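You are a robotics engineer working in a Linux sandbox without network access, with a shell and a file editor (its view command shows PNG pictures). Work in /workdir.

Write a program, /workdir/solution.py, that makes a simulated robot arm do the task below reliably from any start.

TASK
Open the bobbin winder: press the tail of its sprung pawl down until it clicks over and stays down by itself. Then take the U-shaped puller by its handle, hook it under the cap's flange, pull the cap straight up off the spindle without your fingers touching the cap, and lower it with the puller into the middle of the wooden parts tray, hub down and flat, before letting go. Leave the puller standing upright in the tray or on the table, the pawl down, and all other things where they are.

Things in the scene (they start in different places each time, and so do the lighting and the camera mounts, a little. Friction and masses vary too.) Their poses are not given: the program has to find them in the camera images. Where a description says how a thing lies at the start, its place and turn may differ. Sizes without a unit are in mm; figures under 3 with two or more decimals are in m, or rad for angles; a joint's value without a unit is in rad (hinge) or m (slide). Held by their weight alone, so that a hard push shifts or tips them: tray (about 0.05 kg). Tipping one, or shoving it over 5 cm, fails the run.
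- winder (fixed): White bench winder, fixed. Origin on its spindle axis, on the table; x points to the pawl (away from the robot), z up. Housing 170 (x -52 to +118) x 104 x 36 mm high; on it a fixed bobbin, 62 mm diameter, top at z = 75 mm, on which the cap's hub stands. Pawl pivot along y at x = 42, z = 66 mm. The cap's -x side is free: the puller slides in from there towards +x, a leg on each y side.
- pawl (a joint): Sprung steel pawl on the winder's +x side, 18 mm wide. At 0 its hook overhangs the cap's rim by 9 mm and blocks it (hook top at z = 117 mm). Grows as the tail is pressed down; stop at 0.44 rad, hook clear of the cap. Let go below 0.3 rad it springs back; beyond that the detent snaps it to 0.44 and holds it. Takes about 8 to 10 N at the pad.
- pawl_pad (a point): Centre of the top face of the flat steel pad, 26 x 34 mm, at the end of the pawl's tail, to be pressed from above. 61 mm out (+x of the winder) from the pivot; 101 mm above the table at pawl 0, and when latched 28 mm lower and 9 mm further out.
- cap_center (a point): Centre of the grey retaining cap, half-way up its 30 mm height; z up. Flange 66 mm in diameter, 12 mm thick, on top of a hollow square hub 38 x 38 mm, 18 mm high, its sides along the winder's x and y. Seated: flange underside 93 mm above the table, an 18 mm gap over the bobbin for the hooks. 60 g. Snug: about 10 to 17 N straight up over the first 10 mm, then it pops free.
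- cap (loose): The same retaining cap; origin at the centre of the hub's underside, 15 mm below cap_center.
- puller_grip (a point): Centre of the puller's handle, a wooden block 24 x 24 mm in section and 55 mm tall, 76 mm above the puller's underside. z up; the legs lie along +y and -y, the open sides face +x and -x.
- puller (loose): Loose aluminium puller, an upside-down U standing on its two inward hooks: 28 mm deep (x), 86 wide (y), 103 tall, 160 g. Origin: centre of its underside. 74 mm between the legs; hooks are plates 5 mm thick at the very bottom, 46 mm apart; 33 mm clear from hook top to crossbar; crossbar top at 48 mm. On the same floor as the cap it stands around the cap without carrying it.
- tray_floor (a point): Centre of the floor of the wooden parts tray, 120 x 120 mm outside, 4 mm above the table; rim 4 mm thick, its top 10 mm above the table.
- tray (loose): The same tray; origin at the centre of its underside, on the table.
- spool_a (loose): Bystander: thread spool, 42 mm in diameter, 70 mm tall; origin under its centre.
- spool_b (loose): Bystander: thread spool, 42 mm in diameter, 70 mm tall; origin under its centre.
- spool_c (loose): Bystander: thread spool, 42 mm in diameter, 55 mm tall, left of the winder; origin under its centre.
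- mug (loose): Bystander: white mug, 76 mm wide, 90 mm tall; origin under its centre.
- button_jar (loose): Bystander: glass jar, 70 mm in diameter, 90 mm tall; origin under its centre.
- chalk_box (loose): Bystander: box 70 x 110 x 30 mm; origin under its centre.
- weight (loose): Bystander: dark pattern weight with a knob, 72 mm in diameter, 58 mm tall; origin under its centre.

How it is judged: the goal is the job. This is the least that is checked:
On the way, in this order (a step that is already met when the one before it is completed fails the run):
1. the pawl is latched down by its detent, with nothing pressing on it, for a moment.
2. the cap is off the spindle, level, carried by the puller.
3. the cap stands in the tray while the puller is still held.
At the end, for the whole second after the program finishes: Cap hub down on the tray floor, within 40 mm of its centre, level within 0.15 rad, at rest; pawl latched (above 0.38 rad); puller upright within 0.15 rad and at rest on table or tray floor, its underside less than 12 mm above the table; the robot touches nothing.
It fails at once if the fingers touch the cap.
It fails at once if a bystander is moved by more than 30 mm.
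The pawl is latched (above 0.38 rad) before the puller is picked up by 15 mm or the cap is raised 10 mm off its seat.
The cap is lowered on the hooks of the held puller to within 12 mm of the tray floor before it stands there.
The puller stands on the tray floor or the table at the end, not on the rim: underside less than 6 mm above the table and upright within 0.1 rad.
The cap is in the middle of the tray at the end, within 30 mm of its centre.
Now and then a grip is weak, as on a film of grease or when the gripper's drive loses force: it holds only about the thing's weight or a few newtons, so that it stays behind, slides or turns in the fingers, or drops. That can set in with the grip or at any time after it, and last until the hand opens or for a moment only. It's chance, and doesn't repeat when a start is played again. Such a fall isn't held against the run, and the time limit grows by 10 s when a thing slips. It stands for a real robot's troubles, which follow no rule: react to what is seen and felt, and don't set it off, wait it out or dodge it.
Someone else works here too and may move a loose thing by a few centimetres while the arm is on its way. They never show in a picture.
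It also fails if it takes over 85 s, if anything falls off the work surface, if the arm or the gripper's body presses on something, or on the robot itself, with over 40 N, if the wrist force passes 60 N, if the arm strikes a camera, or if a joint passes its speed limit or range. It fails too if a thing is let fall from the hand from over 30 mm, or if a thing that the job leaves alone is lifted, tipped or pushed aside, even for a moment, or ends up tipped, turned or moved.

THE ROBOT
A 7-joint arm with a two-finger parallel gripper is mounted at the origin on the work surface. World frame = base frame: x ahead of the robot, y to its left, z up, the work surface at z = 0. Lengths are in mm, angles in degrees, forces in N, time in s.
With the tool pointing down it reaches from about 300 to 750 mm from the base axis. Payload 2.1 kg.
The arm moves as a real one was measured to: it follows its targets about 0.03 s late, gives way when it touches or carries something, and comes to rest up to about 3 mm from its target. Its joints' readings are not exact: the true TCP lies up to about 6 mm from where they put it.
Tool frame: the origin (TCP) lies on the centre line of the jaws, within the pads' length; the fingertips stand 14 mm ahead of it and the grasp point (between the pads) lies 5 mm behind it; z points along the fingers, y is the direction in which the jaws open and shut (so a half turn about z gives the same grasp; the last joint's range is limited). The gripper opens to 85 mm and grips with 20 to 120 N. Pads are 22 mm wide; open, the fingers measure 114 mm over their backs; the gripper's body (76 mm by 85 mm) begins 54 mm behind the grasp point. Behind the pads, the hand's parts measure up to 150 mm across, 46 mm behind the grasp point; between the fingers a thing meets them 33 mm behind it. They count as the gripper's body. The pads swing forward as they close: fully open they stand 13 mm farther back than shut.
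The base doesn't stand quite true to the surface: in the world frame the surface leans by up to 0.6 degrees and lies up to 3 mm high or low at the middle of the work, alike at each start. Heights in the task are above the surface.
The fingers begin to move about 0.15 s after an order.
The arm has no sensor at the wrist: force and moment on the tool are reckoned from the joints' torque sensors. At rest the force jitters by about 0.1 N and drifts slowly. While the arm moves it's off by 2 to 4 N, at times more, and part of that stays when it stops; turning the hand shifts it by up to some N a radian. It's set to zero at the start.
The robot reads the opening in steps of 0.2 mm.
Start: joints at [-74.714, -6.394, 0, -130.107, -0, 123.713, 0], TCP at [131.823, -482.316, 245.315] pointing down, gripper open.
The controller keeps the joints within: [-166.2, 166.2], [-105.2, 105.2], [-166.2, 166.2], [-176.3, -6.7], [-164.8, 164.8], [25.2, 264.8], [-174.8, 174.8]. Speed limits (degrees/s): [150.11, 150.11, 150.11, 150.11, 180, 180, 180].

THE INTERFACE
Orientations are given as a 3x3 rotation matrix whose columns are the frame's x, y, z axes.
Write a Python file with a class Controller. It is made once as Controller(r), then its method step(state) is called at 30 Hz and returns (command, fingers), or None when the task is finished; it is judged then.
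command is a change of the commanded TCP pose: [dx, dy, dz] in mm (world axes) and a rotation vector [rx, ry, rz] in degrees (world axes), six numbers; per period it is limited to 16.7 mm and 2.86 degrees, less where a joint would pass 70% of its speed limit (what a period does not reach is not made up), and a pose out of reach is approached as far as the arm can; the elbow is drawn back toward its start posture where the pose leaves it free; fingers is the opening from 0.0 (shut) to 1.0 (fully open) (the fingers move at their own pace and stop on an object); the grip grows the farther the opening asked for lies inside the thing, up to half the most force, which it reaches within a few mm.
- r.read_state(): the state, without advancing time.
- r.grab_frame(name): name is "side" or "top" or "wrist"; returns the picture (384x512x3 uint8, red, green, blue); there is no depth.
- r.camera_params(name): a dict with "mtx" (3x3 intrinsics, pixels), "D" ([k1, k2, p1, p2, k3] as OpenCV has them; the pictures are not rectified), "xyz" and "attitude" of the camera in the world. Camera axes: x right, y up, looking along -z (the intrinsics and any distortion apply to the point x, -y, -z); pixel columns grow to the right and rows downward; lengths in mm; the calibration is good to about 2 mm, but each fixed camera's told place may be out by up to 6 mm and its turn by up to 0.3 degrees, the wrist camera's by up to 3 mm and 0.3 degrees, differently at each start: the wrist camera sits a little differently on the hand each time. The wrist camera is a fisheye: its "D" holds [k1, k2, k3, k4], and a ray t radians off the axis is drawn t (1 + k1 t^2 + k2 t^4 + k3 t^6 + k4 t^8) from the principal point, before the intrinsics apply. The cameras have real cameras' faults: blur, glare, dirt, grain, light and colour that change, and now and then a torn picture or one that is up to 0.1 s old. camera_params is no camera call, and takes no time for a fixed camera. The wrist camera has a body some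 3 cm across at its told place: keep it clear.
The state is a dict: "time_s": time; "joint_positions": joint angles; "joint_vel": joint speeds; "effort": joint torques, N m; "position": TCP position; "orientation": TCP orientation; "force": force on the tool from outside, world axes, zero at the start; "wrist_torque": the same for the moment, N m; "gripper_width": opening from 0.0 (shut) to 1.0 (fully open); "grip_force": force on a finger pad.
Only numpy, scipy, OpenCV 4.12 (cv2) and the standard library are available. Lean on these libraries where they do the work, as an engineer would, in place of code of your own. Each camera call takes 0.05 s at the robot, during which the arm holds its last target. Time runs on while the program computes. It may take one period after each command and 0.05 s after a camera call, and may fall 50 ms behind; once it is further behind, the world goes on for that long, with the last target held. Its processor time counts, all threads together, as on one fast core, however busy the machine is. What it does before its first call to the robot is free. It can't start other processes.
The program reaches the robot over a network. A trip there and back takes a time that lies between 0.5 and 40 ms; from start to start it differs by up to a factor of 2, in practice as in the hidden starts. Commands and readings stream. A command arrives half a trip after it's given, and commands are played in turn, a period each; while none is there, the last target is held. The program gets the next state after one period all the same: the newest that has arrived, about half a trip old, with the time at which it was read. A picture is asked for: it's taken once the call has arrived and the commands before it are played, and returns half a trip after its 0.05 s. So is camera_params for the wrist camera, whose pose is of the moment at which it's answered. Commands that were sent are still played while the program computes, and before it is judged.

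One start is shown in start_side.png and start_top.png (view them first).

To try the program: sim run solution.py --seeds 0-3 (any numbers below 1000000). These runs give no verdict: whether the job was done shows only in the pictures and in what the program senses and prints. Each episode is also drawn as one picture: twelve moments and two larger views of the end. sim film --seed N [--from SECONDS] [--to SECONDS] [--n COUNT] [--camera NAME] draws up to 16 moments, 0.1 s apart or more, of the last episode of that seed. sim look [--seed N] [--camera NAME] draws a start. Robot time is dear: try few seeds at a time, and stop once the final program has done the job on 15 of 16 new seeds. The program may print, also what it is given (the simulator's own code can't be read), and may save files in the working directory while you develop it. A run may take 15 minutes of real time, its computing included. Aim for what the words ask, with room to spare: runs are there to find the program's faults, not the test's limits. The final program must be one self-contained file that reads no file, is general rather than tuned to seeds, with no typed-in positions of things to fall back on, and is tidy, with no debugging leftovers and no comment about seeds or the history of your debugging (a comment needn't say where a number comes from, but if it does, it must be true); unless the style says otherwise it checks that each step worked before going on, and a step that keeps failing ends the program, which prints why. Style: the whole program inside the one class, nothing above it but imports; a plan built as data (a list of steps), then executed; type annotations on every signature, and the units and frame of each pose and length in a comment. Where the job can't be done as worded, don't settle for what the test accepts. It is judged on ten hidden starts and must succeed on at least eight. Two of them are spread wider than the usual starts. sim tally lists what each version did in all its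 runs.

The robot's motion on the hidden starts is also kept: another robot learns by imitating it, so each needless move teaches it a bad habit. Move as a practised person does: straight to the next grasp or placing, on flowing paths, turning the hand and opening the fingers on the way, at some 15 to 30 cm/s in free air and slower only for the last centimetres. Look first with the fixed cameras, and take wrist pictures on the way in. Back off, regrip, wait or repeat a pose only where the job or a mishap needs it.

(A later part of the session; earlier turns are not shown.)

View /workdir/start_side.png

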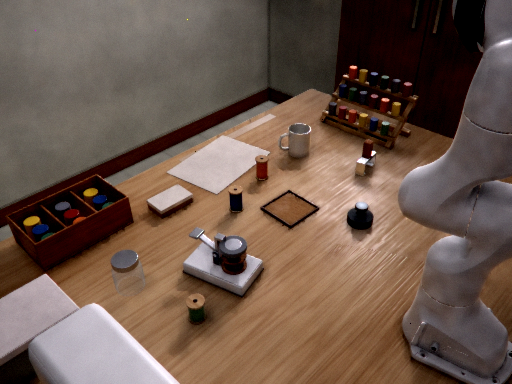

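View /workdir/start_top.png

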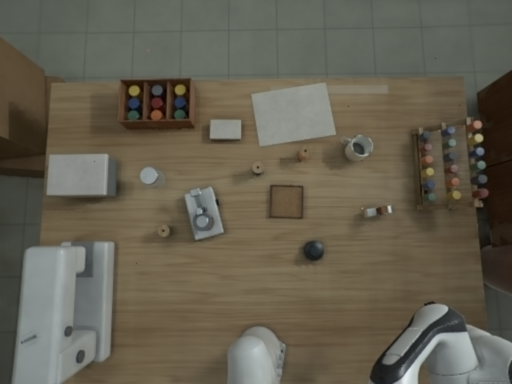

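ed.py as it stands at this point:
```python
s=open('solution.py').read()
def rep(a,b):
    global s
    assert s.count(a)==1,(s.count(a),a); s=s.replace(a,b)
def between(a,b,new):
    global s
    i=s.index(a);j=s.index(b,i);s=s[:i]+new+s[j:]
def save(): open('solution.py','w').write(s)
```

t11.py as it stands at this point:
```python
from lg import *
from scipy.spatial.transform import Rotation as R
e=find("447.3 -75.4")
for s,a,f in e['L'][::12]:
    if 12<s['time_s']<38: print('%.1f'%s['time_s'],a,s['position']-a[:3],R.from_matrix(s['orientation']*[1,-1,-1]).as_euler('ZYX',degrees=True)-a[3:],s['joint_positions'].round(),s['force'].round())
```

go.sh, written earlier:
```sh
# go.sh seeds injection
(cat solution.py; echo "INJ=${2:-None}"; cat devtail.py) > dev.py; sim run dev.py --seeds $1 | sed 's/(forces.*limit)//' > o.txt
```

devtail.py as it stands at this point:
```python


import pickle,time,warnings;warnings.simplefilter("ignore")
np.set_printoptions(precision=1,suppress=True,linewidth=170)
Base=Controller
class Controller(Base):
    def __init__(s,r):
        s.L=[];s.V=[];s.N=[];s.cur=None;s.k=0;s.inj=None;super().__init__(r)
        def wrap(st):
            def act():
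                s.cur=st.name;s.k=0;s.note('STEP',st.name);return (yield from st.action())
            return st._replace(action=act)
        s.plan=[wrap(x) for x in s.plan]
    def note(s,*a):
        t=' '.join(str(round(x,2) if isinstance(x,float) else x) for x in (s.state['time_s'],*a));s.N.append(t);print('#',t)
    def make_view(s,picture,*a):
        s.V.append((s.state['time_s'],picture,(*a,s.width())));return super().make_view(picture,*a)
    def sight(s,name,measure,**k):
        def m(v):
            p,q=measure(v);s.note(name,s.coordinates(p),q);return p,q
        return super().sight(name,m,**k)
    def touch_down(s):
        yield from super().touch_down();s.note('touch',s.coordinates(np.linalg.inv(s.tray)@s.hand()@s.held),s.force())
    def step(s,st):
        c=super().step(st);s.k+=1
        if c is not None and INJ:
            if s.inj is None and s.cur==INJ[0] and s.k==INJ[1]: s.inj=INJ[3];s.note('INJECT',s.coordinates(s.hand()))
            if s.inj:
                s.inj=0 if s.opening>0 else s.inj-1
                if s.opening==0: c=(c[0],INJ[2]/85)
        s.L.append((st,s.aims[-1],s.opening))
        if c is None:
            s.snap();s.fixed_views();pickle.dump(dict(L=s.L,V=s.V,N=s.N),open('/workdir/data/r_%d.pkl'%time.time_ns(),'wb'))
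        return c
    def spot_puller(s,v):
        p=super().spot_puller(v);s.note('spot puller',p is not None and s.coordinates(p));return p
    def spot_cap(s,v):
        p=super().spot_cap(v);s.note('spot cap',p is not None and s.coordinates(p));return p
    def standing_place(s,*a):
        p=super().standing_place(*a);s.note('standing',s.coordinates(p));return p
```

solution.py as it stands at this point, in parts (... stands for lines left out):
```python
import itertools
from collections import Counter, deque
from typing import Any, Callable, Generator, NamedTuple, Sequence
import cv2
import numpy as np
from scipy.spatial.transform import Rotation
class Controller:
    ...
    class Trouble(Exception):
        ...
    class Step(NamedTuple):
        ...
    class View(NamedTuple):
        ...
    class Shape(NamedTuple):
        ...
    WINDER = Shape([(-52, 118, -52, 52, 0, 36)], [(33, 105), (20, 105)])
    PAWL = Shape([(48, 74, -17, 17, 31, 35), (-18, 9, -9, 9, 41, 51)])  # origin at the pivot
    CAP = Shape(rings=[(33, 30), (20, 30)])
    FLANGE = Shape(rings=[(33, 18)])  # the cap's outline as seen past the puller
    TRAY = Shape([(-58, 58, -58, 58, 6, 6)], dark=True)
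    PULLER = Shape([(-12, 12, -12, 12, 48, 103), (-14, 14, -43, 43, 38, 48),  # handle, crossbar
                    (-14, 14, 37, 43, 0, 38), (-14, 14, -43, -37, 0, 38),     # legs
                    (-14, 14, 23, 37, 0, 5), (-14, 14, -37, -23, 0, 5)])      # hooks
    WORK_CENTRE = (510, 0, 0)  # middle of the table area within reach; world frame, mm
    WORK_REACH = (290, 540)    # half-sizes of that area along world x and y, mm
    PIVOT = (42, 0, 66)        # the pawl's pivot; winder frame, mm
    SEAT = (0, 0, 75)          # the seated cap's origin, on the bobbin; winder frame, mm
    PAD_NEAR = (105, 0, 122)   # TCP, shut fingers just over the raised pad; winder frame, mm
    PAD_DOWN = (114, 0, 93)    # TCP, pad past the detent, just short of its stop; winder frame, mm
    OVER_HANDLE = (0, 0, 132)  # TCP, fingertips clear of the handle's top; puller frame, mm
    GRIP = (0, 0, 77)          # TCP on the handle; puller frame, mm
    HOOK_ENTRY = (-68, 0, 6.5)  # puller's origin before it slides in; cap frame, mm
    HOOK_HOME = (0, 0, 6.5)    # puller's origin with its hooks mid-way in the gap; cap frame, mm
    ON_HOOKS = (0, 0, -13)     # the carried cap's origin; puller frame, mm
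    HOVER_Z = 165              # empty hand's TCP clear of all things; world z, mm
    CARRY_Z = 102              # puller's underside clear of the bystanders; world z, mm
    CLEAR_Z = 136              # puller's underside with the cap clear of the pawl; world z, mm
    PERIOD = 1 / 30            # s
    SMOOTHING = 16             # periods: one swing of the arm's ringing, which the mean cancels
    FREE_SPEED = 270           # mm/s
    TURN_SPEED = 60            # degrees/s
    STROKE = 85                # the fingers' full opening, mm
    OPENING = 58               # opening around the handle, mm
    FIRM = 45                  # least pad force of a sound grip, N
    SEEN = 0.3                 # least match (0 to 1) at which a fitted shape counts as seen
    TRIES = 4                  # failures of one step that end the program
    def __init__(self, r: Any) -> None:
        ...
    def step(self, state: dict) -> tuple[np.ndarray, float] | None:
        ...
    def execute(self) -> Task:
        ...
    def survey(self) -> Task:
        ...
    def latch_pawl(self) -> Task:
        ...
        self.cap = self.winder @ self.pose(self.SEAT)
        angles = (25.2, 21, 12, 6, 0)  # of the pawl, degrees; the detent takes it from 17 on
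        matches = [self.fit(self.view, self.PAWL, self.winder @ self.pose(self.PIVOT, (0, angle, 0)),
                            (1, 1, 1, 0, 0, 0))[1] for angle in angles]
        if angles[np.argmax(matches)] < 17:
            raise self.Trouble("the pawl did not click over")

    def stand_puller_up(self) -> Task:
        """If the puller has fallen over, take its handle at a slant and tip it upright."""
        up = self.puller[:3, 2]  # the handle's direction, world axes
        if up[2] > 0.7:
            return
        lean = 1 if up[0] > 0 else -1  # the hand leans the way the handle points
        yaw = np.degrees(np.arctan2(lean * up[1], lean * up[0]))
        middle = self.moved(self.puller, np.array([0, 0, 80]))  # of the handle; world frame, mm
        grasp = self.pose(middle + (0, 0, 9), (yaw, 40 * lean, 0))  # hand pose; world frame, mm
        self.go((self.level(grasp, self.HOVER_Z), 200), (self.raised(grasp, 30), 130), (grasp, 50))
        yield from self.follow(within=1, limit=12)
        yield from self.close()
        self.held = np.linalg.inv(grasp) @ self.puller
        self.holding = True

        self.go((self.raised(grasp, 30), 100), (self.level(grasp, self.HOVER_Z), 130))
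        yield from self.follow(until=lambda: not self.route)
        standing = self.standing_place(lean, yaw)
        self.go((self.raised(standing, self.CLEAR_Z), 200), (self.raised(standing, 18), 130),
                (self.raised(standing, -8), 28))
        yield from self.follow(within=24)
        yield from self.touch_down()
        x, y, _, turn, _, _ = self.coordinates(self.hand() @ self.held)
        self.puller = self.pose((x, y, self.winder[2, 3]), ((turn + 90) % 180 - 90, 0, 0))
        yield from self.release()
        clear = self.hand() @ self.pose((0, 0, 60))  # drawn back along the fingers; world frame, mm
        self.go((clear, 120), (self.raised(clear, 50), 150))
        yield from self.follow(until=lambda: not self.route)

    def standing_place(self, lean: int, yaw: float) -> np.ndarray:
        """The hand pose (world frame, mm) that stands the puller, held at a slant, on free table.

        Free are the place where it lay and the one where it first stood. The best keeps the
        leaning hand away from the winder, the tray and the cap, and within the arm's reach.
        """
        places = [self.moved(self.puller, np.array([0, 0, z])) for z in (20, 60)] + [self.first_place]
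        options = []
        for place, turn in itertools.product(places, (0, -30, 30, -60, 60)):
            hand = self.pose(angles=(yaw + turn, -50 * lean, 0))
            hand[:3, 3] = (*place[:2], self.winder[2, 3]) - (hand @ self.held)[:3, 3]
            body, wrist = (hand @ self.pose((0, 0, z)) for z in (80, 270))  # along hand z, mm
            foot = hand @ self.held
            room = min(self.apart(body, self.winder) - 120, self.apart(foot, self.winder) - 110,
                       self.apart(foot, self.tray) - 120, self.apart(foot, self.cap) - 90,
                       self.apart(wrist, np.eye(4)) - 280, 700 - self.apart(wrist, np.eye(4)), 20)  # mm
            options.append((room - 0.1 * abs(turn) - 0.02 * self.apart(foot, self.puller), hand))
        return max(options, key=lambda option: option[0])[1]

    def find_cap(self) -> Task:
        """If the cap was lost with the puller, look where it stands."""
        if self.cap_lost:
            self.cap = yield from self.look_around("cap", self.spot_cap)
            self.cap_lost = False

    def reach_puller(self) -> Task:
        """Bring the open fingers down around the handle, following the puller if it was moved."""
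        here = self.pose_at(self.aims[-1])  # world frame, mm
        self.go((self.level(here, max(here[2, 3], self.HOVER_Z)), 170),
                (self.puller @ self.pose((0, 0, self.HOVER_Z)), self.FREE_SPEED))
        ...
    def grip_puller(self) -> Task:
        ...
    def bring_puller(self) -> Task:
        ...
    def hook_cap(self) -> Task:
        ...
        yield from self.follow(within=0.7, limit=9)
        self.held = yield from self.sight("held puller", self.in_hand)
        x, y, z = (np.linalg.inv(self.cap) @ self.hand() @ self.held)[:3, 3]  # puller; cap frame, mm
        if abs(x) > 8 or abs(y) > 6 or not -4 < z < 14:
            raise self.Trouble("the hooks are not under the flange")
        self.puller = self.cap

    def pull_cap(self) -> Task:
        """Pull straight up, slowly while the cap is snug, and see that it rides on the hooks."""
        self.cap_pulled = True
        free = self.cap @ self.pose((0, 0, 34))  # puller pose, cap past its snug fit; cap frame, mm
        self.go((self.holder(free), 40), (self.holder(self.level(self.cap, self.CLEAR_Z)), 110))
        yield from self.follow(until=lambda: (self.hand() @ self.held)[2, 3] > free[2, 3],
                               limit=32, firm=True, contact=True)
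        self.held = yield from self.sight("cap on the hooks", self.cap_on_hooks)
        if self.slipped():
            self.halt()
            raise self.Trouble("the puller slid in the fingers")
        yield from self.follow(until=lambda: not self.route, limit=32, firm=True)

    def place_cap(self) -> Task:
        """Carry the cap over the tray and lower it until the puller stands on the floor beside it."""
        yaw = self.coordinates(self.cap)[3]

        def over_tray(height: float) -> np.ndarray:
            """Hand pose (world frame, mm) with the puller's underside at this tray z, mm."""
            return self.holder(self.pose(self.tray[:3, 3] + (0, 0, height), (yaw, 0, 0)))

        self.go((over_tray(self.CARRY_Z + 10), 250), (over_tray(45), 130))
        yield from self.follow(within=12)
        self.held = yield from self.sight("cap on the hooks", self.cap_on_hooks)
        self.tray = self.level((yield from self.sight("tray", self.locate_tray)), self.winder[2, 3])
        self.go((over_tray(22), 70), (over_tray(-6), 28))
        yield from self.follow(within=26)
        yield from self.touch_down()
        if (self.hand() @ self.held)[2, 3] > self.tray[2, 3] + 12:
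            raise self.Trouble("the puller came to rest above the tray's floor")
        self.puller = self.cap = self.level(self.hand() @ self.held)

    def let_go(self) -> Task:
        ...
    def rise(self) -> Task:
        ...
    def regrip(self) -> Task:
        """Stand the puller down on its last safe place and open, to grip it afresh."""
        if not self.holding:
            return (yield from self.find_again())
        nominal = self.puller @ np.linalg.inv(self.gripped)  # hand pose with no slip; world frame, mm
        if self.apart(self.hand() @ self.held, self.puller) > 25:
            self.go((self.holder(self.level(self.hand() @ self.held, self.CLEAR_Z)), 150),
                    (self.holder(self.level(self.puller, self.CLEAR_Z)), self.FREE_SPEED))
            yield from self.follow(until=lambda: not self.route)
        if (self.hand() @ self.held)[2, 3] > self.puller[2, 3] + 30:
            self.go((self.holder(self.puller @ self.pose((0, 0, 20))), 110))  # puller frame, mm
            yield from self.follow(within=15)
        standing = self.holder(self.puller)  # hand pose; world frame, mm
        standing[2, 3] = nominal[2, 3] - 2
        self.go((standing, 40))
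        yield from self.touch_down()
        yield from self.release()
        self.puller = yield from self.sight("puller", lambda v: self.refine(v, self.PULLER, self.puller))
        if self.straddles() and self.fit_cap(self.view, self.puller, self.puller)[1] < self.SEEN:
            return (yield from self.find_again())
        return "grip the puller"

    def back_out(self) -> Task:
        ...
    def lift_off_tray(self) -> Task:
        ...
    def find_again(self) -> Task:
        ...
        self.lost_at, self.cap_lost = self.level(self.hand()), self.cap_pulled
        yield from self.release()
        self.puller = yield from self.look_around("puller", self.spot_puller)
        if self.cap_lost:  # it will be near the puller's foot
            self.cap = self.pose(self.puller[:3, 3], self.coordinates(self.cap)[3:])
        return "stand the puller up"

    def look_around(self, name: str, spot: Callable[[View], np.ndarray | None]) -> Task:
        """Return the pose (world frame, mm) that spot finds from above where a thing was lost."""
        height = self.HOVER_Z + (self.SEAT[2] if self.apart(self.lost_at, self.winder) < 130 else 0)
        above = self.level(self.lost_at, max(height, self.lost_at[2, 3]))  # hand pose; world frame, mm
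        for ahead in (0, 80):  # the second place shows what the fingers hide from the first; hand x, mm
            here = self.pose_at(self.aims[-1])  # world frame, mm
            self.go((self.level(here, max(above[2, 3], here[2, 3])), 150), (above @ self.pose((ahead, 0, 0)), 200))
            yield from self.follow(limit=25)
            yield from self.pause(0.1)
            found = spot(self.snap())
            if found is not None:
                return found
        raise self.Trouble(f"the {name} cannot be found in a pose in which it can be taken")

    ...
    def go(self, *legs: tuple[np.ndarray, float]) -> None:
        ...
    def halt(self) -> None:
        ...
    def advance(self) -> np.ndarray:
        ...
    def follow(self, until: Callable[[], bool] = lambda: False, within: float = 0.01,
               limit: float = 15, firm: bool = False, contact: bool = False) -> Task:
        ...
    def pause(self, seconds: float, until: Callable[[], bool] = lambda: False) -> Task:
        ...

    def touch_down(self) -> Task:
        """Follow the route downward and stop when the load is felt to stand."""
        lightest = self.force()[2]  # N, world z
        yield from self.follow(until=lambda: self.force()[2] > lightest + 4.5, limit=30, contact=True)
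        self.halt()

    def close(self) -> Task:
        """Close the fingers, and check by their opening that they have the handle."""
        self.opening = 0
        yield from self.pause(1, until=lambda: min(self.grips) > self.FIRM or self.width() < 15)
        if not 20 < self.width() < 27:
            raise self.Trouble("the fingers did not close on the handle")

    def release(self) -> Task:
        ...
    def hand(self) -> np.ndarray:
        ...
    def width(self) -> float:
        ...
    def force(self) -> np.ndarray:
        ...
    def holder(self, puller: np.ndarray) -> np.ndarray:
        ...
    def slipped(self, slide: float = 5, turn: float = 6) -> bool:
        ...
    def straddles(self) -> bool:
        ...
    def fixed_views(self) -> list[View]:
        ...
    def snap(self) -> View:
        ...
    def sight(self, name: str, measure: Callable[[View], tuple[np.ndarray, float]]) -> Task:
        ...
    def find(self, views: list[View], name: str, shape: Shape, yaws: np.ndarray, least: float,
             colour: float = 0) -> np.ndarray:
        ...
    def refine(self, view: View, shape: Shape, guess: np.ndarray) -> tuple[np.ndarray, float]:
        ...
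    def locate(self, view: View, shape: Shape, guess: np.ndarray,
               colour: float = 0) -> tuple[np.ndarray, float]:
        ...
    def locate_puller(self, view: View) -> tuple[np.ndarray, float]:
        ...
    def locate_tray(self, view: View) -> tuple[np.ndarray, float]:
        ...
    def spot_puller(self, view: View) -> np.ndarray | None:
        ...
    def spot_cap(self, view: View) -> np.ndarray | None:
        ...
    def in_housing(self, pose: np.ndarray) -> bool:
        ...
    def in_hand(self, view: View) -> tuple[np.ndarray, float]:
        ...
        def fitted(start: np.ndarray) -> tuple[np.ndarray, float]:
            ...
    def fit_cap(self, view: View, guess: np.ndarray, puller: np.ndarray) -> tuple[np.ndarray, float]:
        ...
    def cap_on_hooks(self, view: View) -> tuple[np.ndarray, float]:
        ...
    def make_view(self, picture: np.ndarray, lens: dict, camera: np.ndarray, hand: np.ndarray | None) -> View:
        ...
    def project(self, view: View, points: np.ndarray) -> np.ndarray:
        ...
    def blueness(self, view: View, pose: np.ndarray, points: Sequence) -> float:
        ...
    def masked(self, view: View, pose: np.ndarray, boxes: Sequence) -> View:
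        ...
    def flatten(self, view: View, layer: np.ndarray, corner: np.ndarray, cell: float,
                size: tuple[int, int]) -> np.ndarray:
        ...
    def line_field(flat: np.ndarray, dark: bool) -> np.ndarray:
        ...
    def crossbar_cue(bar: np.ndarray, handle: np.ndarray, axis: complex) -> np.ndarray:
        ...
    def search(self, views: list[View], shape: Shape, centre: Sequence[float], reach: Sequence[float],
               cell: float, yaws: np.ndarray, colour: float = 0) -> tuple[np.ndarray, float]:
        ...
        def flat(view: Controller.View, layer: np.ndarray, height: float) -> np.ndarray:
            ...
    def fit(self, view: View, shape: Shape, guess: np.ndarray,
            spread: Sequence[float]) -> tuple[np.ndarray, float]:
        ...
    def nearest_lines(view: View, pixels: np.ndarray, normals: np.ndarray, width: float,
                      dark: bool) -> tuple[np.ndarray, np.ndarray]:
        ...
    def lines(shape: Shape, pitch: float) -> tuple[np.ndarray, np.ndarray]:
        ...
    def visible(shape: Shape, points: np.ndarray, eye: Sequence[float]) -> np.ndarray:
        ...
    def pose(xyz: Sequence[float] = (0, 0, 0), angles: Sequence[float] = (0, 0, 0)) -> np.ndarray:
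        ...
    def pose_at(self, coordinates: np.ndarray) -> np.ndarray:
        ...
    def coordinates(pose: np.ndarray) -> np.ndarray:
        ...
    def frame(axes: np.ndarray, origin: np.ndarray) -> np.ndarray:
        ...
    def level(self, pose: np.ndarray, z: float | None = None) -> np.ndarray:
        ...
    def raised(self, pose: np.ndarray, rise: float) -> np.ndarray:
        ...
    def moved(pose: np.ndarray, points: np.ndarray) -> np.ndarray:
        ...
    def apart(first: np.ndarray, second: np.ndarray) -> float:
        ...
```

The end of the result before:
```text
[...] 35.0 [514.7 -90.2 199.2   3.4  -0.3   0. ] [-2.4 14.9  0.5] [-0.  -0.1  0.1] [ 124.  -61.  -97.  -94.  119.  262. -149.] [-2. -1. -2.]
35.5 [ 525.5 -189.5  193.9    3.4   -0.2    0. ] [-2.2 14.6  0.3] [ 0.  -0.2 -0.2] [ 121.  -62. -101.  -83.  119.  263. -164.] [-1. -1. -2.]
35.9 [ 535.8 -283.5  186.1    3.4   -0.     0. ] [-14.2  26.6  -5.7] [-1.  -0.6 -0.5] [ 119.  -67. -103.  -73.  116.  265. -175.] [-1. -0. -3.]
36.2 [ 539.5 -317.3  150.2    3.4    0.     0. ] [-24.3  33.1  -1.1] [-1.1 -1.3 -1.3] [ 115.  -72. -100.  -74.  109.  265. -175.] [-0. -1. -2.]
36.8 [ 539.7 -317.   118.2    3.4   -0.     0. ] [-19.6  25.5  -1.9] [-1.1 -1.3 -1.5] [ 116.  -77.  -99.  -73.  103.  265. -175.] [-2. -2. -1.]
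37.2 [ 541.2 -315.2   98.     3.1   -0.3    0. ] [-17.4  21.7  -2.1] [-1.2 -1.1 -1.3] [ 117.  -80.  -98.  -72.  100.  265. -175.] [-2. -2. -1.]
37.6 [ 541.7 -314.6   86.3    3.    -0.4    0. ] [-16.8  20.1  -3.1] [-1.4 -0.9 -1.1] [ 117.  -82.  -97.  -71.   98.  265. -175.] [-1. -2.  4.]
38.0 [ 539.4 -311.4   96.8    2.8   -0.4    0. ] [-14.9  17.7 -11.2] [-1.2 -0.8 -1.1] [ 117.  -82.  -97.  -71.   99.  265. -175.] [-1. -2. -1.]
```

```bash
cd /workdir; python3 - <<'E'
from ed import *
between("    def stand_puller_up(","    def find_cap(",'''    def stand_puller_up(self) -> Task:
        """If the puller has fallen over, take its handle at a slant and tip it upright."""
        if self.puller[2, 2] > 0.7:
            return
        grasp, standing = self.plan_tipping()  # hand poses; world frame, mm
        self.go((self.level(grasp, self.HOVER_Z), 200), (self.raised(grasp, 12), 130), (grasp, 40))
        yield from self.follow(within=0.2, limit=12)
        yield from self.close()
        self.held, self.holding = np.linalg.inv(grasp) @ self.puller, True
        self.go((self.level(grasp, self.HOVER_Z), 130), (self.level(standing, self.HOVER_Z + 30), 200),
                (self.raised(standing, 40), 130), (self.raised(standing, 18), 80), (self.raised(standing, -8), 28))
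        yield from self.follow(within=24)
        yield from self.touch_down()
        x, y, _, yaw, _, _ = self.coordinates(self.hand() @ self.held)  # puller; world frame, mm
        self.puller = self.pose((x, y, self.winder[2, 3]), ((yaw + 90) % 180 - 90, 0, 0))
        yield from self.release()
        clear = self.hand() @ self.pose((0, 0, 55))  # drawn back along the fingers; world frame, mm
        self.go((clear, 120), (self.level(clear, self.HOVER_Z), 150))
        yield from self.follow(until=lambda: not self.route)

    def plan_tipping(self) -> tuple[np.ndarray, np.ndarray]:
        """Hand poses (world frame, mm), a quarter turn apart, to take the lying puller and stand it.

        It is stood where it lies or where it first stood, since those places are free.
        """
        up = self.puller[:3, 2]        # the handle's direction, world axes
        lean = 1 if up[0] > 0 else -1  # the hand leans the way the handle points
        yaw = np.degrees(np.arctan2(lean * up[1], lean * up[0]))
        foot, waist, handle = self.moved(self.puller, np.outer((20, 60, 80), (0, 0, 1)))  # world frame, mm
        options = []
        for slant, place, turn in itertools.product((45, 35, 25, 15), (foot, waist, self.first_place),
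                                                    (0, -30, 30, -60, 60)):
            grasp = self.pose(handle + (0, 0, 9), (yaw, slant * lean, 0))
            standing = self.pose(angles=(yaw + turn, (slant - 90) * lean, 0))
            upright = standing @ np.linalg.inv(grasp) @ self.puller
            standing[:3, 3] = (*place[:2], self.winder[2, 3]) - upright[:3, 3]
            poses = (grasp, self.raised(grasp, 12), standing, self.raised(standing, 40))
            if abs(yaw + turn) < 125 and all(map(self.reachable, poses)):
                spot, body = self.pose(place), standing @ self.pose((0, 0, 90))
                room = min(self.apart(body, self.winder) - 120, self.apart(spot, self.winder) - 110,
                           self.apart(spot, self.tray) - 120, self.apart(spot, self.cap) - 90, 20)  # mm
                merit = room + 0.5 * slant - 0.1 * abs(turn) - 0.02 * self.apart(spot, self.puller)
                options.append((merit, grasp, standing))
        if not options:
            raise self.Trouble("the puller lies where the arm cannot tip it upright")
        return max(options, key=lambda option: option[0])[1:]

    def reachable(self, hand: np.ndarray) -> bool:
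        """Whether a hand pose (world frame, mm) leaves the elbow in range and the wrist off the table."""
        inward = np.cross(hand[:3, 2], np.cross((0, 0, 1), hand[:3, 3]))
        wrist = hand[:3, 3] + 267 * hand[:3, 2] + 88 * inward / np.linalg.norm(inward)  # world frame, mm
        return 220 < np.linalg.norm(wrist - self.SHOULDER) < 690 and wrist[2] > 120

''')
rep("    PIVOT = (","    SHOULDER = (0, 0, 333)     # the arm's shoulder; world frame, mm\n    PIVOT = (")
between("    def pull_cap(","    def place_cap(",'''    def pull_cap(self) -> Task:
        """Pull straight up, slowly while the cap is snug, and see that it rides on the hooks.

        A bad grip is renewed only while the spindle still guides the cap back down.
        """
        if self.slipped():
            raise self.Trouble("the puller has slid in the fingers")
        self.cap_pulled = True
        loose = self.cap @ self.pose((0, 0, 24))  # puller pose, cap just past its snug fit; cap frame, mm
        self.go((self.holder(self.raised(loose, 10)), 40), (self.holder(self.level(self.cap, self.CLEAR_Z)), 110))
        yield from self.follow(until=lambda: (self.hand() @ self.held)[2, 3] > loose[2, 3],
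                               limit=32, firm=True, contact=True)
        self.held = yield from self.sight("cap on the hooks", self.cap_on_hooks)
        if self.slipped():
            self.halt()
            raise self.Trouble("the puller has slid in the fingers")
        yield from self.follow(until=lambda: not self.route, limit=32, contact=True)

''')
save()
E
python3 - <<'E'
s=open('/workdir/devtail.py').read()
s=s[:s.index("    def standing_place")]+"""    def plan_tipping(s):
        p=super().plan_tipping();s.note('tipping',*map(s.coordinates,p));return p
"""
open('/workdir/devtail.py','w').write(s)
E
F='winder|hooks|STEP|drawn|printed| run$'
sh go.sh 30 "('bring the puller',30,24.5,3)"; grep -vE "$F|held" o.txt | cut -c1-200
sh go.sh 31 "('hook the cap',55,25,8)"; grep -vE "$F" o.txt | cut -c1-200
sh go.sh 32 "('pull the cap',18,25,4)"; grep -vE "$F" o.txt | cut -c1-200
```

```text
seed 30: ran (38.61 s, 5.69 s of it while the program computed)
  peaks : {'wrist_N': 6.38, 'joint_speed': 0.8}
    # 7.33 puller [ 507.6 -170.4   -2.7   -7.5    0.     0. ] 0.58
    # 7.92 puller [ 509.2 -171.    -5.9   -8.6    0.     0. ] 0.59
    # 10.28 INJECT [ 498.9 -138.7  174.    -6.8    0.     0.1]
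    10.6 s, bring the puller: the puller slid out of the fingers
    # 12.01 spot puller [ 452.6  -83.8   12.7   32.6   86.7 -139.3]
    # 12.01 tipping [373.5 -72.4  18.1  -8.2 -15.    0. ] [438.2 -81.7  77.5  -8.2  75.   -0. ]
    # 19.88 touch [-137.4  219.3   -6.6  177.1    0.9   -0.3] [ 0.1 -2.3  4.7]
    # 22.52 puller [428.  -80.3  -3.   -7.    0.    0. ] 0.72
    # 23.73 puller [426.7 -79.2  -4.5  -9.3   0.    0. ] 0.7
    24.4 s, grip the puller: the fingers did not close on the handle
    # 27.56 spot puller False
    # 29.42 spot puller False
    29.4 s, grip the puller: the puller cannot be found in a pose in which it can be taken
    # 30.88 spot puller False
    # 32.72 spot puller False
    32.7 s, grip the puller: the puller cannot be found in a pose in which it can be taken
    # 34.54 spot puller False
    # 36.38 spot puller False
    36.4 s, grip the puller: the puller cannot be found in a pose in which it can be taken
    Giving up: 'grip the puller' failed 4 times.
seed 31: ran (22.46 s, 0.29 s of it while the program computed)
  peaks : {'wrist_N': 8.42, 'joint_speed': 0.37}; upsets: ['puller was moved 18 mm at 5.9 s']
    # 6.69 puller [ 591.1 -197.4   -1.1   15.8    0.     0. ] 0.53
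    # 7.32 puller [ 592.2 -197.9   -2.2   13.8    0.     0. ] 0.55
    # 8.64 held puller [  0.2   2.8 -77.2  -0.1  -0.2  -0. ] 0.5
    8.9 s, bring the puller: the grip has gone weak
    # 9.54 touch [ 35.8 204.6  -1.   28.7   0.   -0.1] [-3.8  0.5  1.4]
    # 9.81 puller [ 591.4 -195.4   -1.6   13.7    0.     0. ] 0.46
    # 10.63 held puller [ -0.2   2.8 -76.8  -0.2  -0.2   0. ] 0.53
    # 11.03 held puller [ -0.5   2.8 -76.    0.2  -0.2  -0. ] 0.53
    # 13.12 held puller [ -0.9   2.9 -75.8   0.1  -0.1  -0. ] 0.51
    # 14.28 INJECT [476.8  64.2 156.8 -16.5   0.    0. ]
    # 14.64 held puller [ -4.3   2.7 -79.4  -0.2  -0.9   0. ] 0.49
    # 18.37 tray [ 509.6 -382.7   -0.1  -16.2    0.     0. ] 0.7
    # 19.72 touch [ 1.2  0.2  7.2 -0.2 -0.1  0.1] [-3.5 -0.1  5.6]
    # 20.88 puller [ 509.2 -383.     4.7  -15.8    0.     0. ] 0.62
    # 20.88 cap [ 511.6 -383.7    4.7  -15.8    0.     0. ] 0.56
    Done: the pawl is latched, and the cap and the puller stand in the tray.
seed 32: ran (26.04 s, 0.4 s of it while the program computed)
  peaks : {'wrist_N': 8.87, 'joint_speed': 0.33}
    # 8.71 puller [ 598.4 -341.1   -0.5  -11.1    0.     0. ] 0.63
    # 9.26 puller [ 599.1 -341.    -1.9  -10.3    0.     0. ] 0.68
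    # 10.55 held puller [ -1.6   0.3 -75.8  -0.1   0.3  -0. ] 0.7
    # 10.9 held puller [ -1.9   0.2 -74.7  -0.    0.4   0. ] 0.7
    # 14.12 held puller [ -1.6  -0.1 -74.7   0.1   0.2   0. ] 0.62
    # 15.64 held puller [ -1.5   0.2 -73.2  -0.   -0.3   0. ] 0.59
    # 16.26 INJECT [513.  273.  167.3  -7.1  -0.   -0.2]
    16.5 s, pull the cap: the puller has slid in the fingers
    # 16.76 touch [ -6.1 279.3  98.    0.2  -0.8  -0.3] [1.1 0.6 3. ]
    # 17.02 puller [512.2 273.   75.2  -7.5   0.    0. ] 0.64
    # 18.24 held puller [ -0.7  -0.1 -78.    0.3  -0.   -0. ] 0.57
    # 18.86 held puller [ -1.   -0.2 -76.7   0.3   0.1   0. ] 0.61
    # 21.77 tray [483.5 -10.8  -1.5  -6.    0.    0. ] 0.72
    # 23.31 touch [ 1.6  0.1  3.1 -1.1 -0.2  0.1] [ 0.4 -0.4  5.7]
    # 24.48 puller [484.6 -11.2   4.4  -7.1   0.    0. ] 0.67
    # 24.48 cap [488.4 -11.1   4.3  -7.1   0.    0. ] 0.68
    Done: the pawl is latched, and the cap and the puller stand in the tray.
```

```bash
cd /workdir; sed -i 's/447.3 -75.4/452.6  -83.8/; s/<38/<25/' t11.py; python3 t11.py
```

```text
13.2 [444.5 -62.8 176.5  -4.    0.    0. ] [9.1 1.6 0.7] [0.5 0.4 0.1] [  -9.   -7.    1. -142.    0.  135.   -4.] [-1. -1. -2.]
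13.6 [385.9 -70.7 158.   -7.5  -1.    0. ] [6.1 1.1 5.9] [0.5 0.5 0. ] [ -10.  -16.   -0. -154.    0.  138.   -3.] [-1. -2.  0.]
13.9 [373.5 -72.4 112.3  -8.2  -5.9   0. ] [-0.9  0.4 10.1] [ 0.1  0.9 -0.1] [ -11.  -16.   -0. -163.    0.  152.   -3.] [-2. -2.  1.]
14.3 [373.5 -72.4  60.4  -8.2 -11.6   0. ] [-0.4 -0.1  9.3] [ 0.   1.  -0.1] [  -9.   -6.   -1. -168.    2.  173.   -5.] [-1. -2. -1.]
14.8 [373.5 -72.4  24.9  -8.2 -14.9   0. ] [ 3.7  0.3 21.1] [0.  1.1 0.2] [  -1.    2.    0. -166.   44.  182.  -36.] [-1. -0.  2.]
15.2 [373.5 -72.4  18.1  -8.2 -15.    0. ] [ 1.9 -1.2  9.5] [-0.   0.6  0.1] [ -16.    9.   20. -158.   84.  186.  -73.] [-2. -1. -1.]
15.6 [373.5 -72.4  18.1  -8.2 -15.    0. ] [ 2.8 -1.   9.2] [ 0.1  0.5 -0. ] [ -15.    9.   19. -157.   86.  186.  -75.] [-1. -2. -2.]
15.9 [373.5 -72.4  33.   -8.2 -13.5   0. ] [ 4.2 -3.2 -2. ] [ 0.1 -0.4 -0.1] [  -9.    7.   11. -161.   68.  184.  -58.] [-0. -2. -4.]
16.4 [373.5 -72.4  81.   -8.2  -8.6   0. ] [  6.4  -4.5 -32.5] [ 0.2 -3.9 -0.1] [   7.    1.  -14. -167.   17.  180.  -17.] [-2. -2. -4.]
16.8 [373.5 -72.4 132.9  -8.2  -3.3   0. ] [  3.   -1.  -24.3] [ 0.1 -3.2  0.4] [   0.  -14.  -13. -164.   -5.  157.    0.] [-2. -1. -1.]
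17.1 [402.6 -76.6 176.8  -8.2   0.   -0. ] [ -8.9   0.6 -17.1] [-0.1 -2.  -0. ] [  -1.  -17.  -11. -155.   -5.  141.    1.] [-3. -2. -2.]
17.6 [437.3 -81.6 182.3  -8.2  11.9  -0. ] [-6.5  0.6 -6.5] [-0.1 -4.2 -0.1] [  -1.   -6.  -10. -139.   -2.  126.   -1.] [-2. -1. -1.]
17.9 [438.2 -81.7 158.2  -8.2  35.6  -0. ] [-2.2  0.2 -3.3] [-0.1 -3.  -0.1] [  -2.   16.   -8. -114.    1.   98.   -3.] [-0. -2. -1.]
18.4 [438.2 -81.7 133.4  -8.2  59.6  -0. ] [-1.6  0.6 -1.5] [-0.1 -1.5  0. ] [ -5.  41.  -6. -87.   1.  70.  -4.] [-0. -2. -2.]
18.8 [438.2 -81.7 106.6  -8.2  74.2  -0. ] [ 1.3  0.2 -1.2] [0.2 1.5 0.4] [ -7.  63.  -5. -61.   1.  49.  -4.] [-0. -1. -0.]
19.1 [438.2 -81.7  88.   -8.2  75.   -0. ] [ 2.9 -0.3  0.6] [0.5 1.3 0.6] [ -7.  66.  -4. -58.   0.  48.  -3.] [ 0. -2. -0.]
19.6 [438.2 -81.7  76.8  -8.2  75.   -0. ] [ 2.  -0.1  0.3] [0.5 1.4 0.6] [ -8.  68.  -3. -57.   0.  49.  -3.] [ 1. -2.  0.]
19.9 [438.2 -81.7  70.8  -8.2  75.   -0. ] [ 1.7 -0.4  2.3] [1.  1.7 1.1] [ -8.  68.  -3. -56.  -0.  48.  -3.] [ 1. -2.  6.]
20.4 [444.9 -82.7  72.4  -8.1  75.2   0.1] [-1.9  0.3 -1.7] [0.3 0.8 0.4] [ -8.  69.  -2. -56.  -0.  49.  -3.] [ 0. -1.  1.]
20.8 [479.3 -87.6  82.3  -7.9  74.4   0.4] [-12.9   2.1  -6.5] [-0.4  1.6 -0.4] [ -9.  83.  -2. -28.  -0.  35.  -3.] [ 0. -2.  0.]
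21.1 [493.3 -89.6 103.4  -7.7  58.    0.4] [ 6.1 -1.7 -9.4] [-0.2  5.7 -0.3] [-9. 90. -2. -7. -1. 33. -3.] [-4. -1. -2.]
21.6 [493.3 -89.6 128.9  -7.7  34.    0.2] [ 90.8 -15.6  -3.7] [-0.1  8.1 -0.1] [-10.  82.  -1.  -7.  -1.  47.  -2.] [-2. -1. -1.]
21.9 [491.6 -89.4 153.7  -7.8  10.6   0.1] [182.3 -31.3  18.1] [-0.  10.5  0.2] [-10.  77.   0.  -7.  -1.  62.  -2.] [-1. -1.  0.]
22.4 [451.2 -83.4 163.2  -9.6   0.1   0. ] [257.  -45.2  41.2] [ 0.4 12.6  0.2] [-10.  74.   2.  -7.  -2.  68.  -1.] [-2. -1.  0.]
22.8 [431.4 -80.6 155.1  -9.7   0.    0. ] [276.3 -49.3  58.7] [-0.3 12.3  0.1] [-11.  73.   3.  -7.  -3.  68.  -0.] [-2. -2. -0.]
23.2 [428.4 -80.3 120.   -7.4   0.    0. ] [283.7 -51.4  71. ] [-0.5 12.4  0.2] [-11.  75.   6.  -7.  -6.  70.  -2.] [-2. -2.  0.]
23.6 [428.  -80.3  82.6  -7.    0.    0. ] [291.6 -53.4  67.8] [-0.2 12.2  0.5] [-11.  78.  10.  -7. -10.  73.  -3.] [-2. -2.  0.]
24.1 [427.3 -79.7  74.   -8.3   0.    0. ] [295.1 -54.9  53.8] [ 0.1 12.2  0.6] [-12.  80.  17.  -7. -16.  75.  -1.] [-2. -2. -0.]
24.5 [426.7 -79.2  74.   -9.3   0.    0. ] [296.5 -55.   55. ] [-0.1 11.9  0.5] [-12.  80.  17.  -7. -16.  75.  -0.] [-2. -2.  0.]
24.9 [426.7 -79.2  74.9  -9.3   0.    0. ] [296.5 -55.   54.1] [-0.1 11.9  0.6] [-12.  80.  17.  -7. -16.  75.  -0.] [-2. -2.  1.]
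```

```bash
cd /workdir; python3 - <<'E'
from ed import *
between("    def stand_puller_up(","    def find_cap(",'''    def stand_puller_up(self) -> Task:
        """If the puller has fallen over, tip it upright, first turning it if the arm needs that."""
        if self.puller[2, 2] > 0.7:
            return
        if self.plan_tipping() is None:
            yield from self.shift_lying(*self.plan_turning())
        tipping = self.plan_tipping()
        if tipping is None:
            raise self.Trouble("the puller lies where the arm cannot tip it upright")
        yield from self.shift_lying(*tipping)
        x, y, _, yaw, _, _ = self.coordinates(self.puller)  # world frame, mm
        self.puller = self.pose((x, y, self.winder[2, 3]), ((yaw + 90) % 180 - 90, 0, 0))

''')
rep('''    def look_around(''','''    def shift_lying(self, grasp: np.ndarray, goal: np.ndarray) -> Task:
        """Take the lying puller at one hand pose and leave it at another; both world frame, mm."""
        self.go((self.level(grasp, self.HOVER_Z), 200), (self.raised(grasp, 12), 130), (grasp, 40))
        yield from self.follow(within=0.2, limit=12)
        yield from self.close()
        self.held, self.holding = np.linalg.inv(grasp) @ self.puller, True
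        self.go((self.level(grasp, self.HOVER_Z), 130), (self.level(goal, self.HOVER_Z + 20), 200),
                (self.raised(goal, 35), 130), (self.raised(goal, 15), 80), (self.raised(goal, -8), 28))
        yield from self.follow(within=30)
        yield from self.touch_down(goal[2, 3])
        self.puller = goal @ self.held
        yield from self.release()
        clear = self.hand() @ self.pose((0, 0, 55))  # drawn back along the fingers; world frame, mm
        self.go((clear, 120), (self.level(clear, self.HOVER_Z), 150))
        yield from self.follow(until=lambda: not self.route)

    def lying_grasp(self, slant: float) -> np.ndarray:
        """Hand pose (world frame, mm) on the lying handle, leaning slant degrees the way it points."""
        up = self.puller[:3, 2]  # the handle's direction, world axes
        lean = 1 if up[:2] @ self.puller[:2, 3] > 0 else -1
        middle = self.moved(self.puller, np.array([0, 0, 80]))  # of the handle; world frame, mm
        return self.pose(middle + (0, 0, 8), (np.degrees(np.arctan2(lean * up[1], lean * up[0])), lean * slant, 0))

    def plan_turning(self) -> tuple[np.ndarray, np.ndarray]:
        """Hand poses (world frame, mm) to turn the lying puller across the arm, handle off the winder."""
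        grasp = self.lying_grasp(0)
        middle = self.moved(self.puller, np.array([0, 0, 45]))  # of the puller; world frame, mm
        away = (middle - self.winder[:3, 3]) * (1, 1, 0)        # world axes, mm
        away *= np.clip(150 / np.linalg.norm(away) - 1, 0, 0.4)
        turn = np.degrees(np.arctan2(middle[1], middle[0])) - self.coordinates(grasp)[3]
        goals = [self.pose(middle + away, (turn + across, 0, 0)) @ self.pose(-middle) @ grasp for across in (-70, 70)]
        return grasp, max(goals, key=lambda goal: self.apart(goal, self.winder))

    def plan_tipping(self) -> tuple[np.ndarray, np.ndarray] | None:
        """Hand poses (world frame, mm), a quarter turn apart, to take the lying puller and stand it.

        It is stood where it lies or where it first stood, since those places are free.
        """
        grasp = self.lying_grasp(45)
        _, _, _, yaw, slant, _ = self.coordinates(grasp)
        places = [*self.moved(self.puller, np.outer((20, 70), (0, 0, 1))), self.first_place]  # world frame, mm
        options = []
        for place, turn in itertools.product(places, (0, -30, 30, -60, 60)):
            goal = self.pose(angles=(yaw + turn, -slant, 0))
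            goal[:3, 3] = (*place[:2], self.winder[2, 3]) - (goal @ np.linalg.inv(grasp) @ self.puller)[:3, 3]
            if abs(yaw + turn) < 130 and self.reachable(grasp) and self.reachable(goal):
                spot, body = self.pose(place), goal @ self.pose((0, 0, 90))  # world frame, mm
                room = min(self.apart(body, self.winder) - 120, self.apart(spot, self.winder) - 110,
                           self.apart(spot, self.tray) - 120, self.apart(spot, self.cap) - 90, 20)  # mm
                options.append((room - 0.1 * abs(turn) - 0.02 * self.apart(spot, self.puller), goal))
        return (grasp, max(options, key=lambda option: option[0])[1]) if options else None

    def reachable(self, hand: np.ndarray) -> bool:
        """Whether a hand pose (world frame, mm) keeps the elbow well away from both its limits."""
        inward = np.cross(hand[:3, 2], np.cross((0, 0, 1), hand[:3, 3]))
        wrist = hand[:3, 3] + 267 * hand[:3, 2] + 88 * inward / np.linalg.norm(inward)  # world frame, mm
        return 290 < np.linalg.norm(wrist - self.SHOULDER) < 640

    def look_around(''')
between("    def touch_down(","    def close(",'''    def touch_down(self, expected: float) -> Task:
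        """Follow the route down until the load is felt to stand, near this TCP height (world z, mm)."""
        yield from self.follow(until=lambda: self.hand()[2, 3] < expected + 9, limit=16, contact=True)
        hanging = self.force()[2]  # along world z, N
        yield from self.follow(until=lambda: self.force()[2] > hanging + 4.5, limit=30, contact=True)
        self.halt()

''')
rep('''        yield from self.touch_down()
        if (self.hand() @ self.held)[2, 3] > self.tray[2, 3] + 12:
''','''        yield from self.touch_down(over_tray(6)[2, 3])
        if (self.hand() @ self.held)[2, 3] > self.tray[2, 3] + 11:
''')
rep('''        standing[2, 3] = nominal[2, 3] - 2
        self.go((standing, 40))
        yield from self.touch_down()
''','''        self.go((self.raised(standing, nominal[2, 3] - 2 - standing[2, 3]), 40))
        yield from self.touch_down(standing[2, 3])
''')
save()
E
sed -i 's/def touch_down(s)/def touch_down(s,z)/; s/touch_down();/touch_down(z);/; s/\*map(s.coordinates,p))/*map(s.coordinates,p or ()))/' devtail.py
F='winder|hooks|STEP|drawn|printed| run$'
sh go.sh 30 "('bring the puller',30,24.5,3)"; grep -vE "$F|held" o.txt | cut -c1-200
sh go.sh 32 "('pull the cap',18,25,4)"; grep -vE "$F|held" o.txt | cut -c1-200
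sh go.sh 33-34 "('bring the puller',36,25,5)"; grep -vE "$F|held" o.txt | cut -c1-200
```

```text
seed 30: ran (42.69 s, 1.04 s of it while the program computed)
  peaks : {'wrist_N': 8.86, 'joint_speed': 0.6}
    # 7.34 puller [ 507.3 -170.6   -1.9   -7.3    0.     0. ] 0.59
    # 7.93 puller [ 508.7 -170.9   -4.1   -8.     0.     0. ] 0.62
    # 10.29 INJECT [ 498.7 -138.1  174.6   -6.2    0.3    0.1]
    10.6 s, bring the puller: the puller slid out of the fingers
    # 12.03 spot puller [447.3 -75.4  11.6  -7.9  88.  179.5]
    # 12.03 tipping
    # 20.03 touch [-150.   267.9   12.3   60.8   87.8  173.1] [-1.3 -2.6  4.5]
    # 21.4 tipping [385.3 -99.9  16.7  60.2 -45.   -0. ] [392.8 -86.8  77.5  60.2  45.    0. ]
    # 27.03 touch [-176.5  200.6   -6.1 -112.4    1.3    0.2] [-0.8 -1.6  4.3]
    # 29.03 puller [394.3 -89.4  -5.   60.9   0.    0. ] 0.62
    # 29.62 puller [393.8 -88.6  -5.   59.8   0.    0. ] 0.6
    # 38.44 tray [ 547.5 -312.7   -2.2   -8.     0.     0. ] 0.8
    # 39.95 touch [ 1.2 -0.1  4.8 11.5 -0.1  0. ] [-3.  -1.4  4.6]
    # 41.12 puller [ 548.7 -312.8    0.1    3.6    0.     0. ] 0.6
    # 41.12 cap [ 548.  -312.8    0.1    3.6    0.     0. ] 0.62
    Done: the pawl is latched, and the cap and the puller stand in the tray.
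seed 32: ran (21.51 s, 0.39 s of it while the program computed)
  peaks : {'wrist_N': 18.89, 'joint_speed': 0.33}
    # 8.72 puller [ 598.5 -341.1   -0.9  -11.2    0.     0. ] 0.64
    # 9.3 puller [ 598.7 -341.3   -3.2  -11.     0.     0. ] 0.68
    # 16.27 INJECT [512.6 273.  166.9  -7.7   0.3  -0.2]
    16.5 s, pull the cap: the puller has slid in the fingers
    17.7 s, pull the cap: something is in the way
    18.9 s, pull the cap: something is in the way
    20.1 s, pull the cap: something is in the way
    Giving up: 'pull the cap' failed 4 times.
seed 33: ran (30.89 s, 1.03 s of it while the program computed)
  peaks : {'wrist_N': 8.78, 'joint_speed': 0.33}; upsets: ['puller was moved 18 mm at 7.7 s']
    # 8.36 puller [ 565.6 -316.5   -2.4  -37.     0.     0. ] 0.65
    # 9.02 puller [ 565.3 -317.    -3.3  -36.     0.     0. ] 0.62
    # 11.63 INJECT [ 551.8 -235.   178.5  -31.4    0.2    0. ]
    12.0 s, bring the puller: the puller slid out of the fingers
    # 13.43 spot puller [ 536.7 -148.9   -2.3  -25.2    0.     0. ]
    # 14.68 puller [ 536.6 -148.5   -3.7  -24.8    0.     0. ] 0.63
    # 15.28 puller [ 537.5 -148.7   -4.9  -25.2    0.     0. ] 0.65
    16.8 s, bring the puller: the grip has gone weak
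    # 17.59 touch [145.5  36.2  -1.5 -17.5  -0.    0. ] [-2.1 -1.   0.3]
    # 17.86 puller [ 536.6 -147.4   -0.4  -25.3    0.     0. ] 0.67
    # 26.49 tray [ 399.2 -167.2   -3.6   -9.8    0.     0. ] 0.64
    # 28.11 touch [ 1.8 -0.1  1.4 -0.1 -0.2 -0. ] [-2.8 -1.2  5.2]
    # 29.31 puller [ 401.1 -168.3    0.8  -10.7    0.     0. ] 0.66
    # 29.31 cap [ 400.9 -167.7    0.8  -10.7    0.     0. ] 0.68
    Done: the pawl is latched, and the cap and the puller stand in the tray.
seed 34: ran (28.42 s, 1.05 s of it while the program computed)
  peaks : {'wrist_N': 8.02, 'joint_speed': 0.4}
    # 8.53 puller [ 635.2 -317.2    0.    27.4    0.     0. ] 0.64
    # 9.12 puller [ 635.6 -317.1   -3.5   26.5    0.     0. ] 0.66
    # 11.65 INJECT [ 592.1 -242.9  179.7   23.6    0.5    0.4]
    12.1 s, bring the puller: the puller slid out of the fingers
    # 13.45 spot puller [ 540.8 -139.1   -1.2   26.8    0.     0. ]
    # 14.68 puller [ 540.4 -138.7   -1.3   26.9    0.     0. ] 0.64
    # 15.22 puller [ 540.6 -138.6   -1.6   27.2    0.     0. ] 0.64
    # 24.12 tray [441.4 -72.9  -0.4  32.9   0.    0. ] 0.72
    # 25.69 touch [  1.2  -0.9   3.6 -26.5  -0.2  -0. ] [-0.1 -0.   6.5]
    # 26.86 puller [442.2 -73.7   2.8   6.6   0.    0. ] 0.64
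    # 26.86 cap [441.9 -73.4   2.9   6.6   0.    0. ] 0.63
    Done: the pawl is latched, and the cap and the puller stand in the tray.
```

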